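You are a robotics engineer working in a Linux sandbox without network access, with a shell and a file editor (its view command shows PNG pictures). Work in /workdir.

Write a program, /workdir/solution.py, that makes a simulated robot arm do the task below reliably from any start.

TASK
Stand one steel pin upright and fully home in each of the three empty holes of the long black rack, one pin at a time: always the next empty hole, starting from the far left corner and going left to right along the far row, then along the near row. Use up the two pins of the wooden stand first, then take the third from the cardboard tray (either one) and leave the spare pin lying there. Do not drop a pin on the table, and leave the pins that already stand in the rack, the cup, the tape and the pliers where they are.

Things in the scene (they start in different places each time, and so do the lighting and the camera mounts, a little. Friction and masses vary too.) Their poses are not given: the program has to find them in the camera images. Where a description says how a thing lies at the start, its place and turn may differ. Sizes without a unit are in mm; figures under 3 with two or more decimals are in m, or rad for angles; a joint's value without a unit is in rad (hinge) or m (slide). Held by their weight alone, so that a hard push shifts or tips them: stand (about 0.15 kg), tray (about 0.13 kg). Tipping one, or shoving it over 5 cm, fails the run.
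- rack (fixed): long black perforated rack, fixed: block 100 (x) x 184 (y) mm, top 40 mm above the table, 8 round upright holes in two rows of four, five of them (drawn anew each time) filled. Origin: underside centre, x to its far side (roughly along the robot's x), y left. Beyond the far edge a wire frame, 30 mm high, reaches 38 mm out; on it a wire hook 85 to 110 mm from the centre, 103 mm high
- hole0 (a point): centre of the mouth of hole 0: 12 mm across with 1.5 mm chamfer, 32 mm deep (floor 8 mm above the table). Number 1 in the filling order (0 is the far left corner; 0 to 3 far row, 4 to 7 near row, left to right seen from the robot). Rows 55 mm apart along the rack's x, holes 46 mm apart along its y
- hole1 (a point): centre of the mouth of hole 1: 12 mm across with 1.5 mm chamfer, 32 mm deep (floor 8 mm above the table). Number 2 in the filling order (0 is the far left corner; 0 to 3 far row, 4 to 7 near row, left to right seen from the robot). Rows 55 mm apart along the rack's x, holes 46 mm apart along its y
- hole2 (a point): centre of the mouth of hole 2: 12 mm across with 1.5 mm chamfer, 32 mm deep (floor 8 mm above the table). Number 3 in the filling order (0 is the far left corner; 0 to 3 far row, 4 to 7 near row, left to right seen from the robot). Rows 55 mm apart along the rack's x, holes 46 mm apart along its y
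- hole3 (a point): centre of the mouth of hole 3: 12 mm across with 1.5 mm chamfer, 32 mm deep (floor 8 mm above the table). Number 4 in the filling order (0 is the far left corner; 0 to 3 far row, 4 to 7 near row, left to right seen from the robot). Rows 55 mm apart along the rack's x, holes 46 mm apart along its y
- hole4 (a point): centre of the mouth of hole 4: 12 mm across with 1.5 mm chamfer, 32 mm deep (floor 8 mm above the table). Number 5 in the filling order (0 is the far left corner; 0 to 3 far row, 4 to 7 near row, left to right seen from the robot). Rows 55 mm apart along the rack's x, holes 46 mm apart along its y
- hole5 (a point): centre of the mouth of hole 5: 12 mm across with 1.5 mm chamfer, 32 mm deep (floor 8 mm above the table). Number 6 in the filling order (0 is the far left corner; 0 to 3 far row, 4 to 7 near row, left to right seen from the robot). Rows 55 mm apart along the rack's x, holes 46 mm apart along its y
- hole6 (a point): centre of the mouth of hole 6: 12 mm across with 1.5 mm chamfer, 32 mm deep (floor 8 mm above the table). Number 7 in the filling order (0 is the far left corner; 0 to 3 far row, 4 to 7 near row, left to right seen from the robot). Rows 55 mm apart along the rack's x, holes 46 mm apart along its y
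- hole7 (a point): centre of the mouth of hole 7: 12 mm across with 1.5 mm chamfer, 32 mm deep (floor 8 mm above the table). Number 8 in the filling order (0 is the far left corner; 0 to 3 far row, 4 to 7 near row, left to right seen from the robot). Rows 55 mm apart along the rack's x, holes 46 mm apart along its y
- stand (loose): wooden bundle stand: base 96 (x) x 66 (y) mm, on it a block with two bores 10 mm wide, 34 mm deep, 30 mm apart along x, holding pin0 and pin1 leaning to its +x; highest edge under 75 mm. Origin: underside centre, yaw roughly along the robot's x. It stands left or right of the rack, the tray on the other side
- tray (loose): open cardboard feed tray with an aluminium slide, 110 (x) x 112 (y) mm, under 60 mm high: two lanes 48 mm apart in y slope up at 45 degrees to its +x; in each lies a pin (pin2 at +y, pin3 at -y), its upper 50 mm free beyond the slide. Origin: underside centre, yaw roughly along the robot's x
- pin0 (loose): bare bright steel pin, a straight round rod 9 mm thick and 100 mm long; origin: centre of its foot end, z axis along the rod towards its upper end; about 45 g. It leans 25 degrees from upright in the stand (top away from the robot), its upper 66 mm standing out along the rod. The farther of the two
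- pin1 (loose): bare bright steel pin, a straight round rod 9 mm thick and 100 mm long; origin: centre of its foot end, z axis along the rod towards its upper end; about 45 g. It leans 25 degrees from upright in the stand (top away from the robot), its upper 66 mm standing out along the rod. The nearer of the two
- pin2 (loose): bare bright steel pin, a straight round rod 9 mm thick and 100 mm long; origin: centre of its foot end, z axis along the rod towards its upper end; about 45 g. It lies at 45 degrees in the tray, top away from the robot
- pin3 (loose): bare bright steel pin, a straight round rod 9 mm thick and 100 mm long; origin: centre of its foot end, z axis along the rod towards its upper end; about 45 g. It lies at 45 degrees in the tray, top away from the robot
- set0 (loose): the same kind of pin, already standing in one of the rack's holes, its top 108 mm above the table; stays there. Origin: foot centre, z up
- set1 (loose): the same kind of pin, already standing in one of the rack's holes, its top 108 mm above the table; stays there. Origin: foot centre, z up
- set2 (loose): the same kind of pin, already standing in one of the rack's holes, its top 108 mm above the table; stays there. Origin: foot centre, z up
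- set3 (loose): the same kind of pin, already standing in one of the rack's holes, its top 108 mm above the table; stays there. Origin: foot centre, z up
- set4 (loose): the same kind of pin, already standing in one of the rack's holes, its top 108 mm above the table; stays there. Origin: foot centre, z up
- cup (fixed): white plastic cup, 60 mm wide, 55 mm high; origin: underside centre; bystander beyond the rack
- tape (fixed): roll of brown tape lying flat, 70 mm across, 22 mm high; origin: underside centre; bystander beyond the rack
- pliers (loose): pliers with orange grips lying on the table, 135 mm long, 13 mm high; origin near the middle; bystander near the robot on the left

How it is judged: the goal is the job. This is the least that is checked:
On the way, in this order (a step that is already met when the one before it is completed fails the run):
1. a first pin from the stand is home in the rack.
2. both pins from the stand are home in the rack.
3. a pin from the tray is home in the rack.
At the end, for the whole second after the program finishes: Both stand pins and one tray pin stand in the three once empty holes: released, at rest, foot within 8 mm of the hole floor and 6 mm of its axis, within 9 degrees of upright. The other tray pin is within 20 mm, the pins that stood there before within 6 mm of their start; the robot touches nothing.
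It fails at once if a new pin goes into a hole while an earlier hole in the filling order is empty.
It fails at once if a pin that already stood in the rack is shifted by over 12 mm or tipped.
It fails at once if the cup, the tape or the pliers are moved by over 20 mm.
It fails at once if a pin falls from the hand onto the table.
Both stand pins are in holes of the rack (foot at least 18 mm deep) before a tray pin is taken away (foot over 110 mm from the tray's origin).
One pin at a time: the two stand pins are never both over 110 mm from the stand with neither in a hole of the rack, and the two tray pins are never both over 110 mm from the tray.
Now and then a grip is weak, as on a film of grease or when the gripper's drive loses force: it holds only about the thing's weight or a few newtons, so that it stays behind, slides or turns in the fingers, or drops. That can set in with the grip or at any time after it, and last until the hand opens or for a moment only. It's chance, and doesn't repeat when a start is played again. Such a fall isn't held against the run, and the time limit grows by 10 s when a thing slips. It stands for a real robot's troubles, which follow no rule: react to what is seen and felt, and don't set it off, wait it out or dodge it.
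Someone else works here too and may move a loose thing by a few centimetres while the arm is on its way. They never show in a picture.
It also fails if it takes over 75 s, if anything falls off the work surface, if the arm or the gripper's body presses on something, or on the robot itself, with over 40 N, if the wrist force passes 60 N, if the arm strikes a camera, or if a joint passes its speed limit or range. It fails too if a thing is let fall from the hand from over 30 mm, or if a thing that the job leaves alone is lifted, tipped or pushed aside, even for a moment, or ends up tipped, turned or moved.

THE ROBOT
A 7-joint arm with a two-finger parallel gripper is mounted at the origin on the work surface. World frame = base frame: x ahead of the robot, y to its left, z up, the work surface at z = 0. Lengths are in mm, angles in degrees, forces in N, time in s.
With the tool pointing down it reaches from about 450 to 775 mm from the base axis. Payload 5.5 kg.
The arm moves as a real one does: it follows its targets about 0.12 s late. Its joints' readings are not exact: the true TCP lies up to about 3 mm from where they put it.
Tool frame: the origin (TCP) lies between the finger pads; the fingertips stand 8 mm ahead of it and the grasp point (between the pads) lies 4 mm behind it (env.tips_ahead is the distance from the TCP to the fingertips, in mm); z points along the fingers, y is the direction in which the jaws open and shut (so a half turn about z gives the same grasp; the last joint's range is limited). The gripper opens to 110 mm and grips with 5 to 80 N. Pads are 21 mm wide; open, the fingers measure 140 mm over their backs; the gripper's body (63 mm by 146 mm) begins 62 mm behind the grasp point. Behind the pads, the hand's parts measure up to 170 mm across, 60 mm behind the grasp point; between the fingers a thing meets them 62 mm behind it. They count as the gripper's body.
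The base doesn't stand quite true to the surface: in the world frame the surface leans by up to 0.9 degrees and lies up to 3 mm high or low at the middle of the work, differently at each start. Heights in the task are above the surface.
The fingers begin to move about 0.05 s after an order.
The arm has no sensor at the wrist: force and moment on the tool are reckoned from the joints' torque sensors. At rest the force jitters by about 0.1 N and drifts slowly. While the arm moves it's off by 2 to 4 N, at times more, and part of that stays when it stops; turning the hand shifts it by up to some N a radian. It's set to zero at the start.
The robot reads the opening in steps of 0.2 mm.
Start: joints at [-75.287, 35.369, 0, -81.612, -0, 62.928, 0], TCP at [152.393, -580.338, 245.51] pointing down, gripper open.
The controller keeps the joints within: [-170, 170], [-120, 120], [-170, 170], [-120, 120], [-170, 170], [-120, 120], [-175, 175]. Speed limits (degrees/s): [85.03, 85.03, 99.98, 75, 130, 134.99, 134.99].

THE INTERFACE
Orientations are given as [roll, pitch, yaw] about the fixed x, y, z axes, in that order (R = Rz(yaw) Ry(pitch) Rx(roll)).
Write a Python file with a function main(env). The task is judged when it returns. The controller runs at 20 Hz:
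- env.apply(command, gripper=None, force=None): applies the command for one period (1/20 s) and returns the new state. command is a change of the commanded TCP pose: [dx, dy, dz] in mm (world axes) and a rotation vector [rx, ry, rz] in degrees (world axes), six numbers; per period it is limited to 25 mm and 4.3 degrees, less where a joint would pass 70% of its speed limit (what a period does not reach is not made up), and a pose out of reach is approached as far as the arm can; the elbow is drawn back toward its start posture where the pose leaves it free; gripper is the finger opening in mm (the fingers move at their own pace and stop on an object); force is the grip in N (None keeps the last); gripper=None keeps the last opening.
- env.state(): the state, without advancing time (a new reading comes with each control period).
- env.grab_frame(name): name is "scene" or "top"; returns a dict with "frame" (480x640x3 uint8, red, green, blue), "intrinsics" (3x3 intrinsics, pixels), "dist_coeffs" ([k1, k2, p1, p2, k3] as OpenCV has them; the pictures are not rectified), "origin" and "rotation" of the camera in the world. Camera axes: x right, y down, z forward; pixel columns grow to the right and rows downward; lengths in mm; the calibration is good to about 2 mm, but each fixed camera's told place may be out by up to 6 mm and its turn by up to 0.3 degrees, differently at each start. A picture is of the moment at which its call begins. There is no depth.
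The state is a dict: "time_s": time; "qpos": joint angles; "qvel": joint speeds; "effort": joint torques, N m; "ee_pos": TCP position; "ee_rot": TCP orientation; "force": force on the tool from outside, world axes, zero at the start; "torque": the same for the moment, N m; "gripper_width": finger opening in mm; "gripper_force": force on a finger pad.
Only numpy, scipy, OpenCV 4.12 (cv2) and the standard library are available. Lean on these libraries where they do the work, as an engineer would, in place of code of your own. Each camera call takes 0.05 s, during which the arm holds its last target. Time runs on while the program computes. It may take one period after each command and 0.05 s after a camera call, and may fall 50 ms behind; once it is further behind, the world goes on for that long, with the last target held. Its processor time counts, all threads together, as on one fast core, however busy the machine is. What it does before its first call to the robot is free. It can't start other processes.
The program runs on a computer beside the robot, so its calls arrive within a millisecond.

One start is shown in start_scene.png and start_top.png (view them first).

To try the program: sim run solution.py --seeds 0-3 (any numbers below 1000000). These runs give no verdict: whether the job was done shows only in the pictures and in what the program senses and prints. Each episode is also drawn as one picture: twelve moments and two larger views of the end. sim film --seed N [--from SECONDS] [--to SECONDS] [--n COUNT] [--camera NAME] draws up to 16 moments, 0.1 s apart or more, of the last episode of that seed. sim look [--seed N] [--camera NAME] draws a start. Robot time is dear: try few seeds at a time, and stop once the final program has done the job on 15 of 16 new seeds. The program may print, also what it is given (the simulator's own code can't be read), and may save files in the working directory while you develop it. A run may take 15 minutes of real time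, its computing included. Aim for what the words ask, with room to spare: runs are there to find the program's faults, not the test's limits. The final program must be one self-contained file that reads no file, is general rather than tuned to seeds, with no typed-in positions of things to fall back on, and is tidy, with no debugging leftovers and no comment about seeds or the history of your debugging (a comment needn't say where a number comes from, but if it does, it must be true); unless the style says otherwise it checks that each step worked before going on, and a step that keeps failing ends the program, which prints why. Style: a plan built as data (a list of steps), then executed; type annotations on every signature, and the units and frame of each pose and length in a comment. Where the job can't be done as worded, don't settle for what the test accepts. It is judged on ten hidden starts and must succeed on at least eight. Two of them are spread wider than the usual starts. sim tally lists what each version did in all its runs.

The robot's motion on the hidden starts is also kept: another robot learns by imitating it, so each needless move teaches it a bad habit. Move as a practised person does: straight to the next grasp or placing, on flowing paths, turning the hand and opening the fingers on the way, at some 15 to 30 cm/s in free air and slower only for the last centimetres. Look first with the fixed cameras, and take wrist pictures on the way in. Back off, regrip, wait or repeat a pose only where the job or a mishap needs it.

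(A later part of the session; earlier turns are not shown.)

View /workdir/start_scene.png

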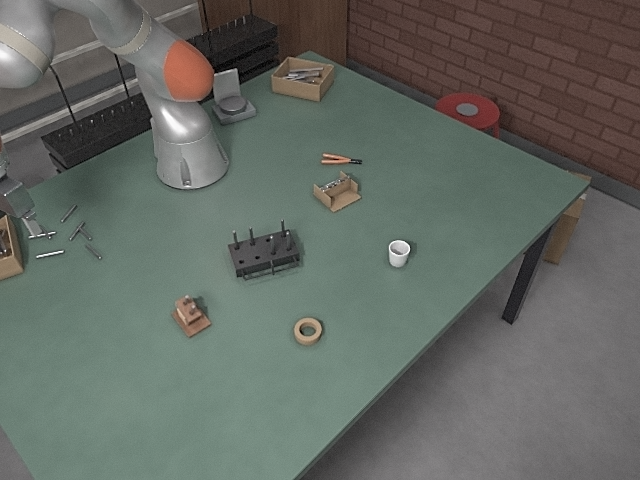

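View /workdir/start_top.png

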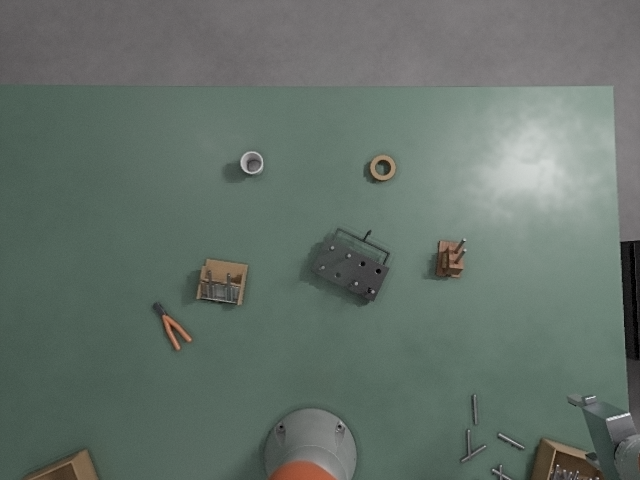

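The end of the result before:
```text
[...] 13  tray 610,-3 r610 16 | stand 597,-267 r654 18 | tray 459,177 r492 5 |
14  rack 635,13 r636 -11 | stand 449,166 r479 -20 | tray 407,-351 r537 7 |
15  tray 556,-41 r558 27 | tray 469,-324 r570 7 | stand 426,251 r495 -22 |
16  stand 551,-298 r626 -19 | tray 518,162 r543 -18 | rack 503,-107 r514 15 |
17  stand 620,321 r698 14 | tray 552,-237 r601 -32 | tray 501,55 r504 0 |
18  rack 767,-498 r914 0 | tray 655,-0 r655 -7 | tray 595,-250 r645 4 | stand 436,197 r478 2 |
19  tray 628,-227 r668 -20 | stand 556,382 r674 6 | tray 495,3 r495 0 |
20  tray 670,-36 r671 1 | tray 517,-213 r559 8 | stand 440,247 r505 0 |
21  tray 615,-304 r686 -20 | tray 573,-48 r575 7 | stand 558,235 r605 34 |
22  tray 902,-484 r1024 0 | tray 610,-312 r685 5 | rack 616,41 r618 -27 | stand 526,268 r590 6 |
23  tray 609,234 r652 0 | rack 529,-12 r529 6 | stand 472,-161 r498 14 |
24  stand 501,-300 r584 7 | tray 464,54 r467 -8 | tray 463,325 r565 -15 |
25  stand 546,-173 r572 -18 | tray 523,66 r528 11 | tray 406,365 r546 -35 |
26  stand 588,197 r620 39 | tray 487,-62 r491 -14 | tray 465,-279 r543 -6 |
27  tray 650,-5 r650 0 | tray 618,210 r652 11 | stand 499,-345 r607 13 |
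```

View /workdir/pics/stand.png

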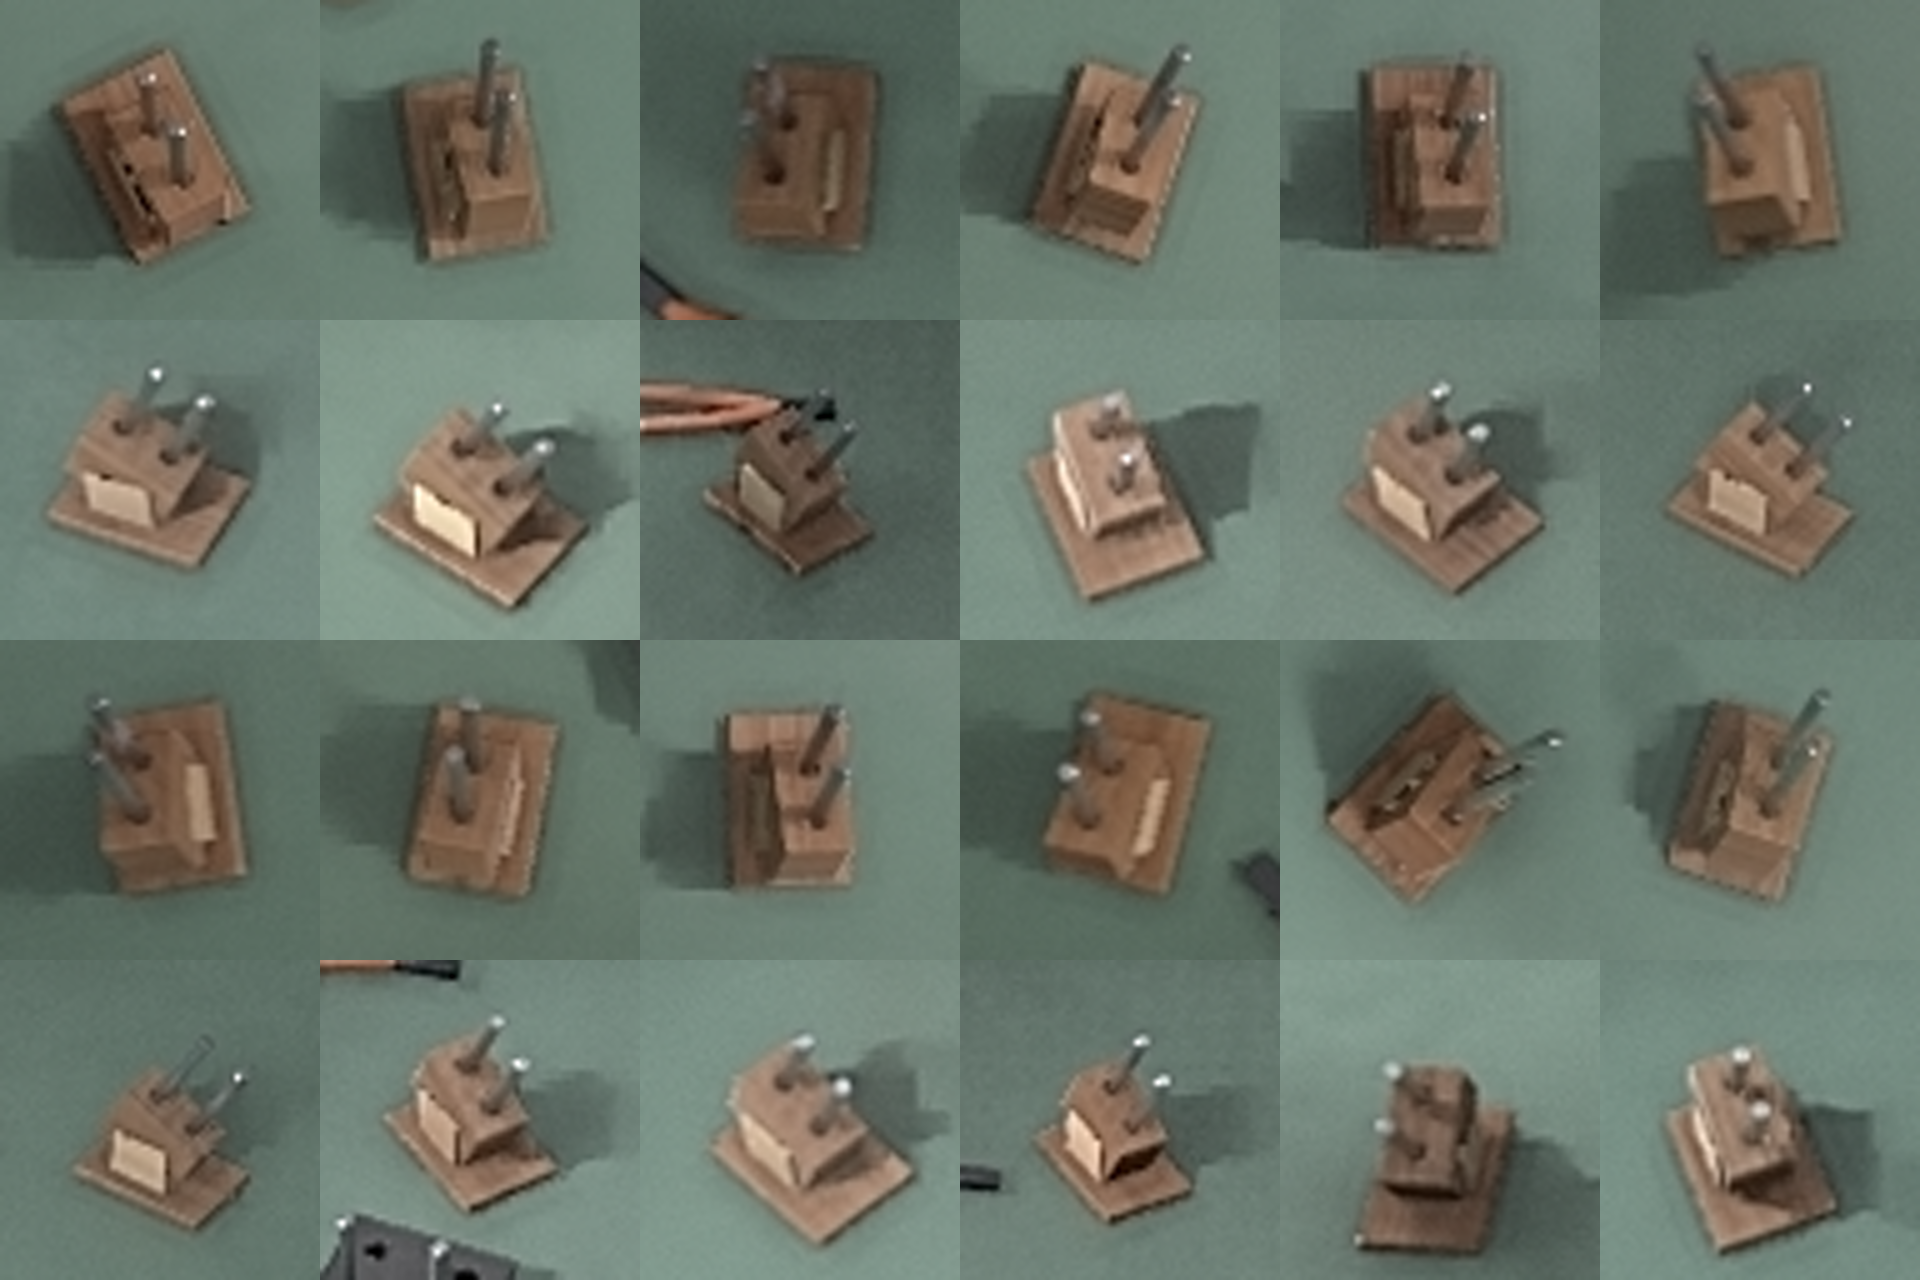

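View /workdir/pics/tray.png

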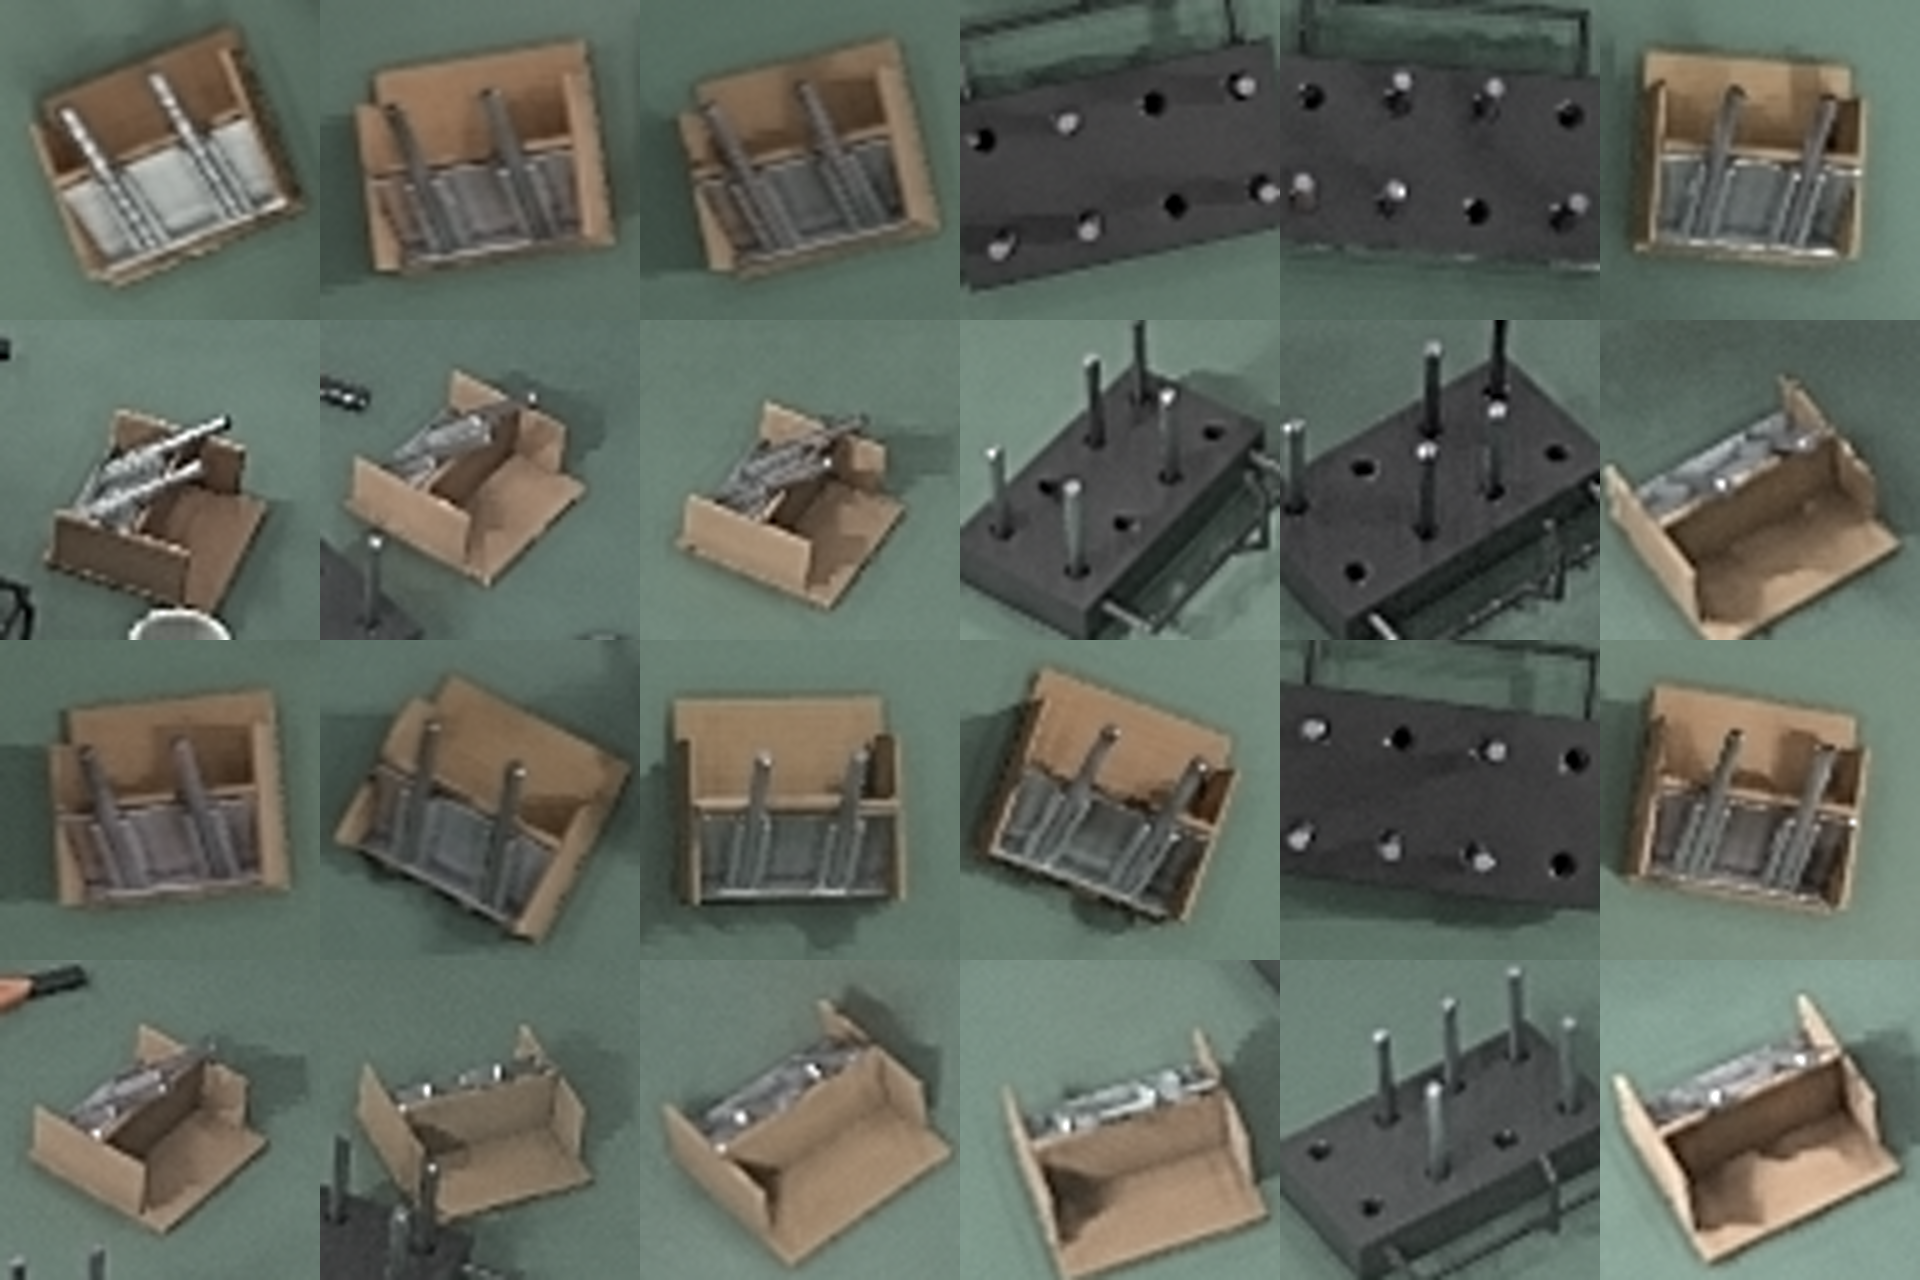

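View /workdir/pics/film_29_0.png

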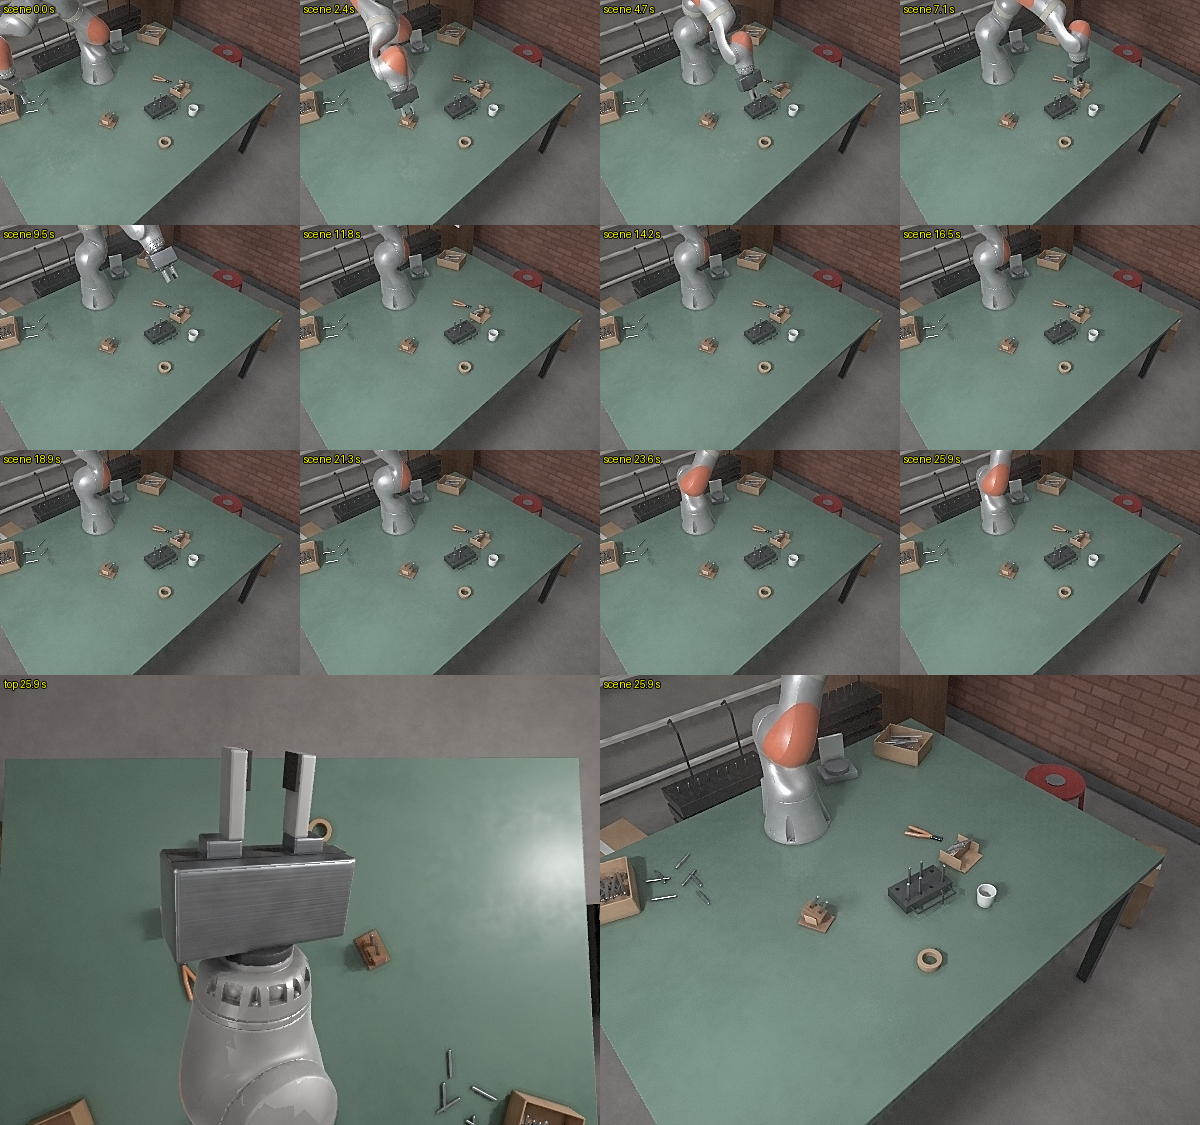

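```bash
cd /workdir; cat > shape.py <<'E'
import pickle,glob,cv2,numpy as np,sys
from scipy.spatial.transform import Rotation as Ro
from scipy.optimize import least_squares
D=[pickle.load(open(f,'rb')) for f in sorted(glob.glob('data/g_*.pkl'))]
for d in D:
    for n in('top','scene'):
        f=d[n][0];f['R']=Ro.from_euler('xyz',f['rotation'],degrees=True).as_matrix();f['a']=np.mean([x['frame'] for x in d[n]],0).astype('f4')
def proj(f,P):
    c=(P-f['origin'])@f['R']
    x=c[...,:2]/c[...,2:];x=x*(1+f['dist_coeffs'][0]*(x**2).sum(-1,keepdims=True));K=np.array(f['intrinsics'])
    return x*K[0,0]+K[:2,2]
S=np.array([[a,b,c] for a in(0,1) for b in(0,1) for c in(0,1)])
def box(x,y,z,t=0,o=(0,0,0)):
    v=np.c_[np.array(x)[S[:,0]],np.array(y)[S[:,1]],np.array(z)[S[:,2]]]
    return Ro.from_euler('y',t,degrees=True).apply(v)+o
def stand(p): return [box((-48,48),(-33,33),(0,p[0])),box((p[1],p[2]),(-p[3],p[3]),(p[4],p[5]),25),box((-30,15),(-p[3],p[3]),(5,30))]
def tray(p): return [box((-55,55),(-56,56),(0,p[0])),box((p[1],p[2]),(p[4]-3,p[4]),(0,p[3])),box((p[1],p[2]),(-p[4],3-p[4]),(0,p[3]))]
def W(q,v):
    c,s=np.cos(np.radians(q[2])),np.sin(np.radians(q[2]));return v@np.array([[c,s,0],[-s,c,0],[0,0,1]])+[q[0],q[1],0]
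G=np.dstack(np.meshgrid(np.arange(72.),np.arange(72.)))
def sil(f,o,bs,q):
    sd=np.full((72,72),-99.)
    for b in bs:
        u=proj(f,W(q,b))-o;h=u[cv2.convexHull(u.astype('f4'),returnPoints=False)[:,0]]
        e=np.roll(h,-1,0)-h;n=np.c_[-e[:,1],e[:,0]];n/=np.linalg.norm(n,axis=1)[:,None]+1e-9
        sd=np.maximum(sd,(G@n.T-(h*n).sum(1)).min(-1))
    return 1/(1+np.exp(-np.clip(sd,-20,20)*2))
if __name__=='__main__':
  X,Y=np.meshgrid(np.arange(300,760,2.),np.arange(-470,470,2.),indexing='ij')
  V={'stand':[],'tray':[]}
  for i,d in enumerate(D):
    f=d['top'][0];im=cv2.remap(f['a'],proj(f,np.dstack([X,Y,X*0+25])).astype('f4'),None,1)
    br=cv2.morphologyEx((im[...,0]>im[...,1]*.93).astype('u1'),cv2.MORPH_CLOSE,np.ones((3,3)))
    for c in cv2.findContours(br,0,1)[0]:
        (v,u),(a,b),an=cv2.minAreaRect(c);A=cv2.contourArea(c)*4
        if not 5500<A<17000 or A/(a*b*4)<.7 or max(a,b)>75: continue
        q=np.array([300+2*u,-470+2*v,-((an+45)%90-45)]);k='stand' if A<10000 else 'tray'
        for n in('top','scene'):
            f=d[n][0];o=np.round(proj(f,np.r_[q[:2],25])).astype(int)-36;a=f['a'][o[1]:o[1]+72,o[0]:o[0]+72]
            r=(a[...,0]-a[...,1])/(a[...,0]+a[...,1]);bg=np.median(r[r<-.03]);fg=np.median(r[r>.06])
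            V[k].append([i,n,o,np.clip((r-bg)/(fg-bg),0,1),q.copy()])
  for k,M,p in(('stand',stand,[8,-55,5,21,5,48.]),('tray',tray,[3,-55,30,50,56.])):
    p=np.array(p)
    for it in range(3):
        res=lambda v,bs,q:(sil(D[v[0]][v[1]][0],v[2],bs,q)-v[3]).ravel()
        for v in V[k]: bs=M(p);v[4]=least_squares(lambda q:res(v,bs,q),v[4],loss='soft_l1',f_scale=.2,max_nfev=25).x
        # shape step with the poses projected out
        for _ in range(3):
          A=[];B=[]
          for v in V[k]:
            r=res(v,M(p),v[4]);w=(1+(r/.2)**2)**-.25
            Jq=np.array([(res(v,M(p),v[4]+e*.1)-r)*10*w for e in np.eye(3)]).T;Jp=np.array([(res(v,M(p+e*.1),v[4])-r)*10*w for e in np.eye(len(p))]).T
            Z=np.c_[Jp,r*w];C=np.linalg.lstsq(Jq,Z)[0];A.append(Z-Jq@C);B.append(C)
          A=np.vstack(A);dp=-np.linalg.solve(A[:,:-1].T@A[:,:-1]+.3*np.eye(len(p)),A[:,:-1].T@A[:,-1]);p+=dp
          for v,C in zip(V[k],B): v[4]=v[4]-C@np.r_[dp,1]
        print(k,p.round(2),flush=True)
    dq=np.array([a[4]-b[4] for a,b in zip(V[k][::2],V[k][1::2])]);print(len(dq),dq.mean(0),dq.std(0))
  pickle.dump(V,open('data/V.pkl','wb'))
E
time OMP_NUM_THREADS=1 python3 shape.py
cat > slices.py <<'E'
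from shape import *
V=pickle.load(open('data/V.pkl','rb'))
rows=[]
for k,y in(('stand',0),('tray',24),('tray',-24)):
    X,Z=np.meshgrid(np.arange(-60,60,.2),np.arange(130,0,-.2));P=np.dstack([X,X*0+y,Z]);r=[]
    for sel in range(3):
        acc=[]
        for i,n,o,_,q in V[k]:
            f=D[i][n][0];v=f['origin']-np.r_[q[:2],50];v/=np.linalg.norm(v);vy=v@[-np.sin(np.radians(q[2])),np.cos(np.radians(q[2])),0]
            if [n=='scene' and vy<-.4,n=='top' and vy>.2,n=='top' and vy<-.2][sel]:
                acc.append(cv2.remap(f['a'],proj(f,W(q,P)).astype('f4'),None,2))
        a=np.clip(np.mean(acc,0)*1.4,0,255).astype('u1')
        a[::50,::3]=255;a[::3,::50]=255;a[:,300]=0;a[150]=0
        r.append(a)
    rows.append(np.hstack(r))
cv2.imwrite('pics/a.png',np.vstack(rows)[...,::-1])
E
python3 slices.py
```

View /workdir/pics/a.png

```text
/workdir/shape.py:40: RuntimeWarning: invalid value encountered in divide
  r=(a[...,0]-a[...,1])/(a[...,0]+a[...,1]);bg=np.median(r[r<-.03]);fg=np.median(r[r>.06])
Traceback (most recent call last):
  File "/workdir/shape.py", line 46, in <module>
    for v in V[k]: bs=M(p);v[4]=least_squares(lambda q:res(v,bs,q),v[4],loss='soft_l1',f_scale=.2,max_nfev=25).x
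                                ~~~~~~~~~~~~~^^^^^^^^^^^^^^^^^^^^^^^^^^^^^^^^^^^^^^^^^^^^^^^^^^^^^^^^^^^^^^^^^
ValueError: Residuals are not finite in the initial point.

real	0m2.711s
user	0m2.162s
sys	0m0.332s
Traceback (most recent call last):
  File "/workdir/slices.py", line 2, in <module>
    V=pickle.load(open('data/V.pkl','rb'))
                  ~~~~^^^^^^^^^^^^^^^^^^^
FileNotFoundError: [Errno 2] No such file or directory: 'data/V.pkl'
```

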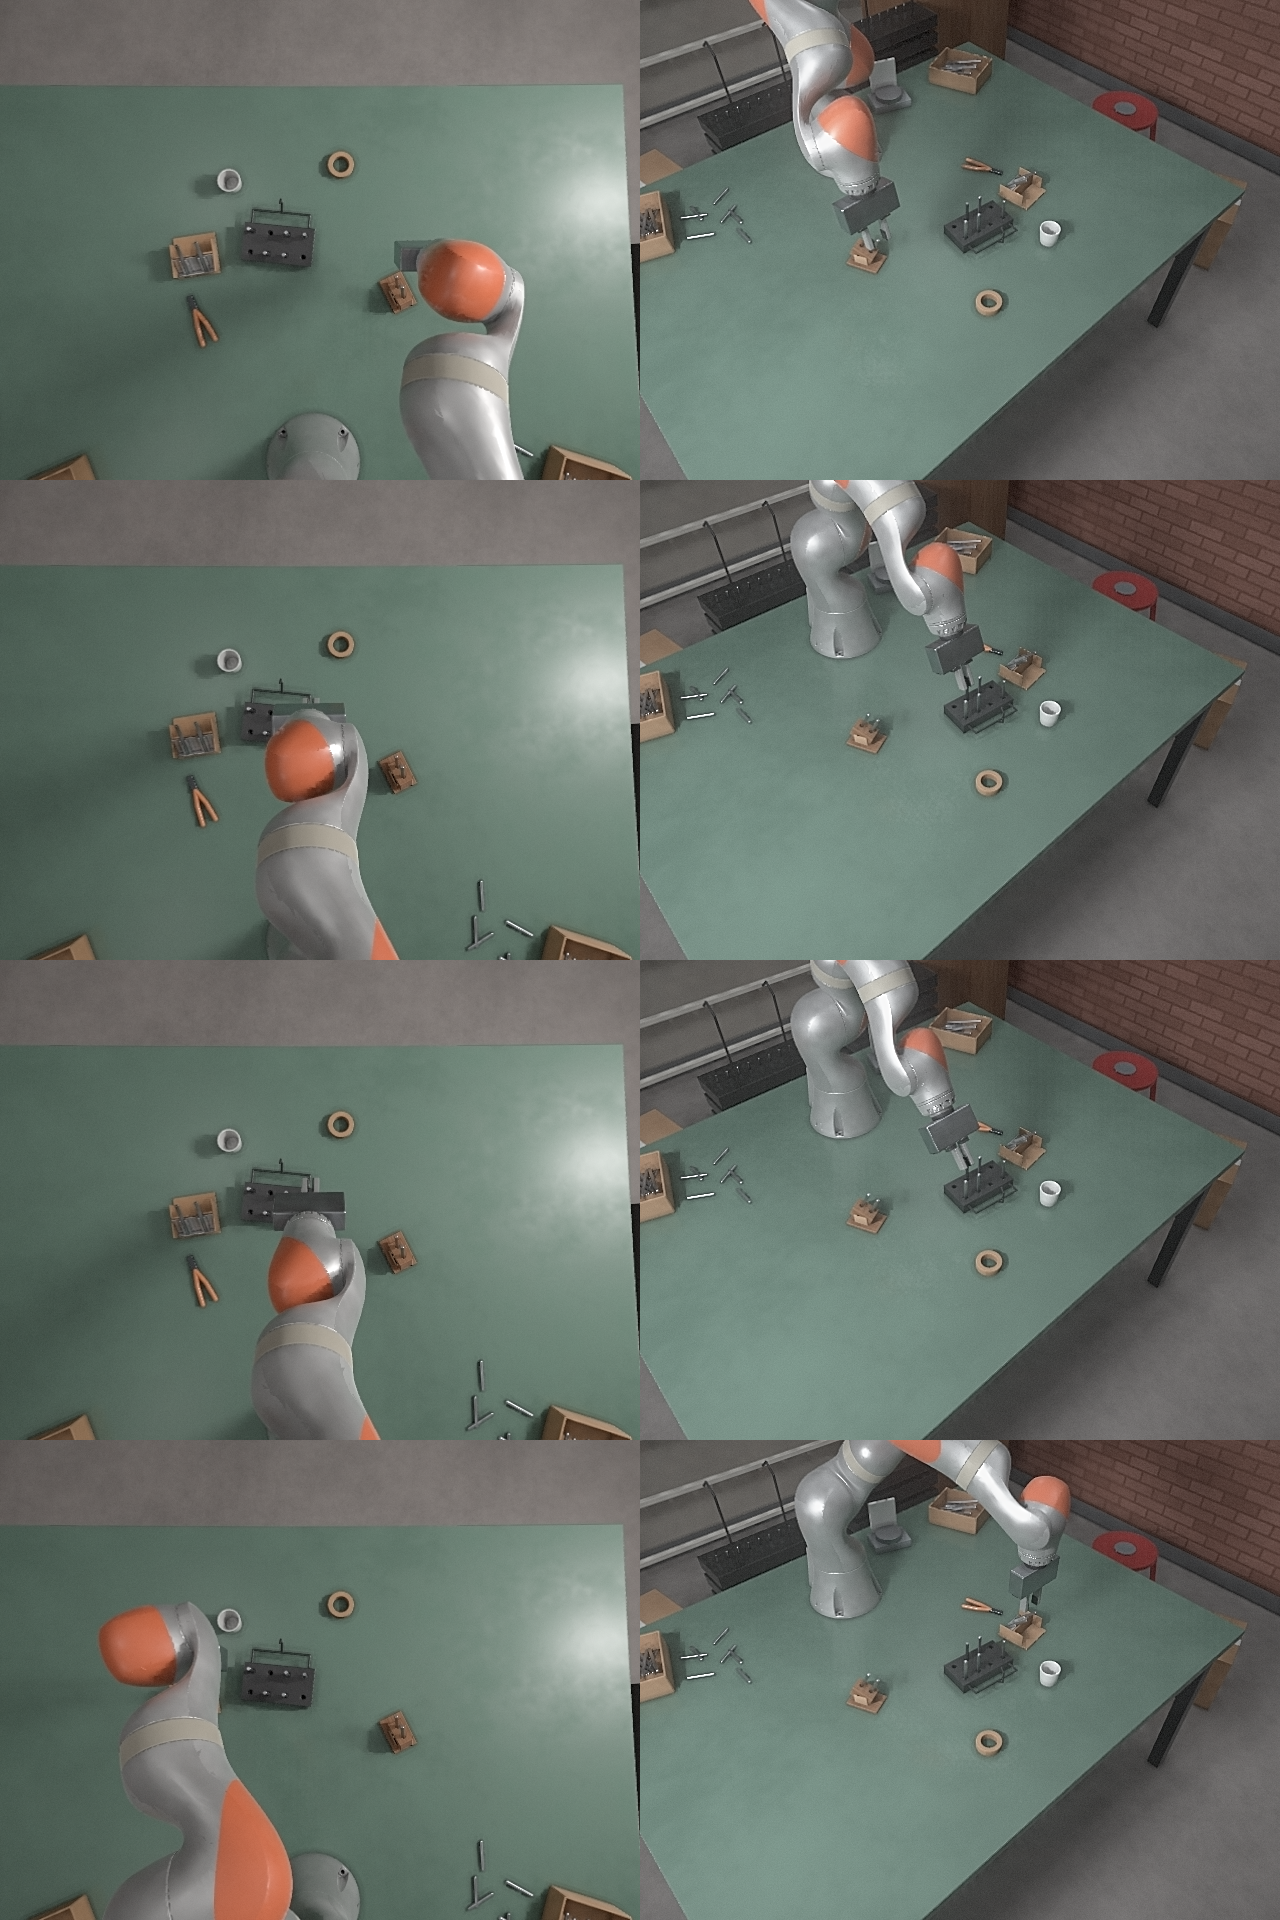

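```bash
cd /workdir; sed -i 's|/(a\[...,0\]+a\[...,1\])|/(a[...,0]+a[...,1]+1)|; s|box((p\[1\],p\[2\]),(p\[4\]-3|box((-12,-9),(-53,53),(0,p[5])),&|; s|\[3,-55,30,50,56.\]|[3,-55,30,50,56.,40]|' shape.py; time OMP_NUM_THREADS=1 python3 shape.py && python3 slices.py
```

View /workdir/pics/a.png

```text
stand [  8.23 -52.35   9.46  19.17   4.44  51.48]
stand [  8.32 -51.31  12.03  18.49   6.99  53.23]
stand [  8.36 -51.03  13.53  18.3    9.04  53.79]
28 [ 0.3246849  -0.65542224 -0.24298942] [7.18952835 5.63700988 0.79477436]
tray [-2.000e-02 -5.287e+01  3.317e+01  4.559e+01  5.618e+01  3.855e+01]
tray [ -0.52 -52.17  34.59  44.62  56.19  36.78]
tray [  0.29 -51.94  35.11  44.69  56.14  35.37]
28 [ 1.48953214 -1.2842952  -0.10574605] [7.56627126 6.92024146 0.47565354]

real	0m48.439s
user	0m48.153s
sys	0m0.256s
```

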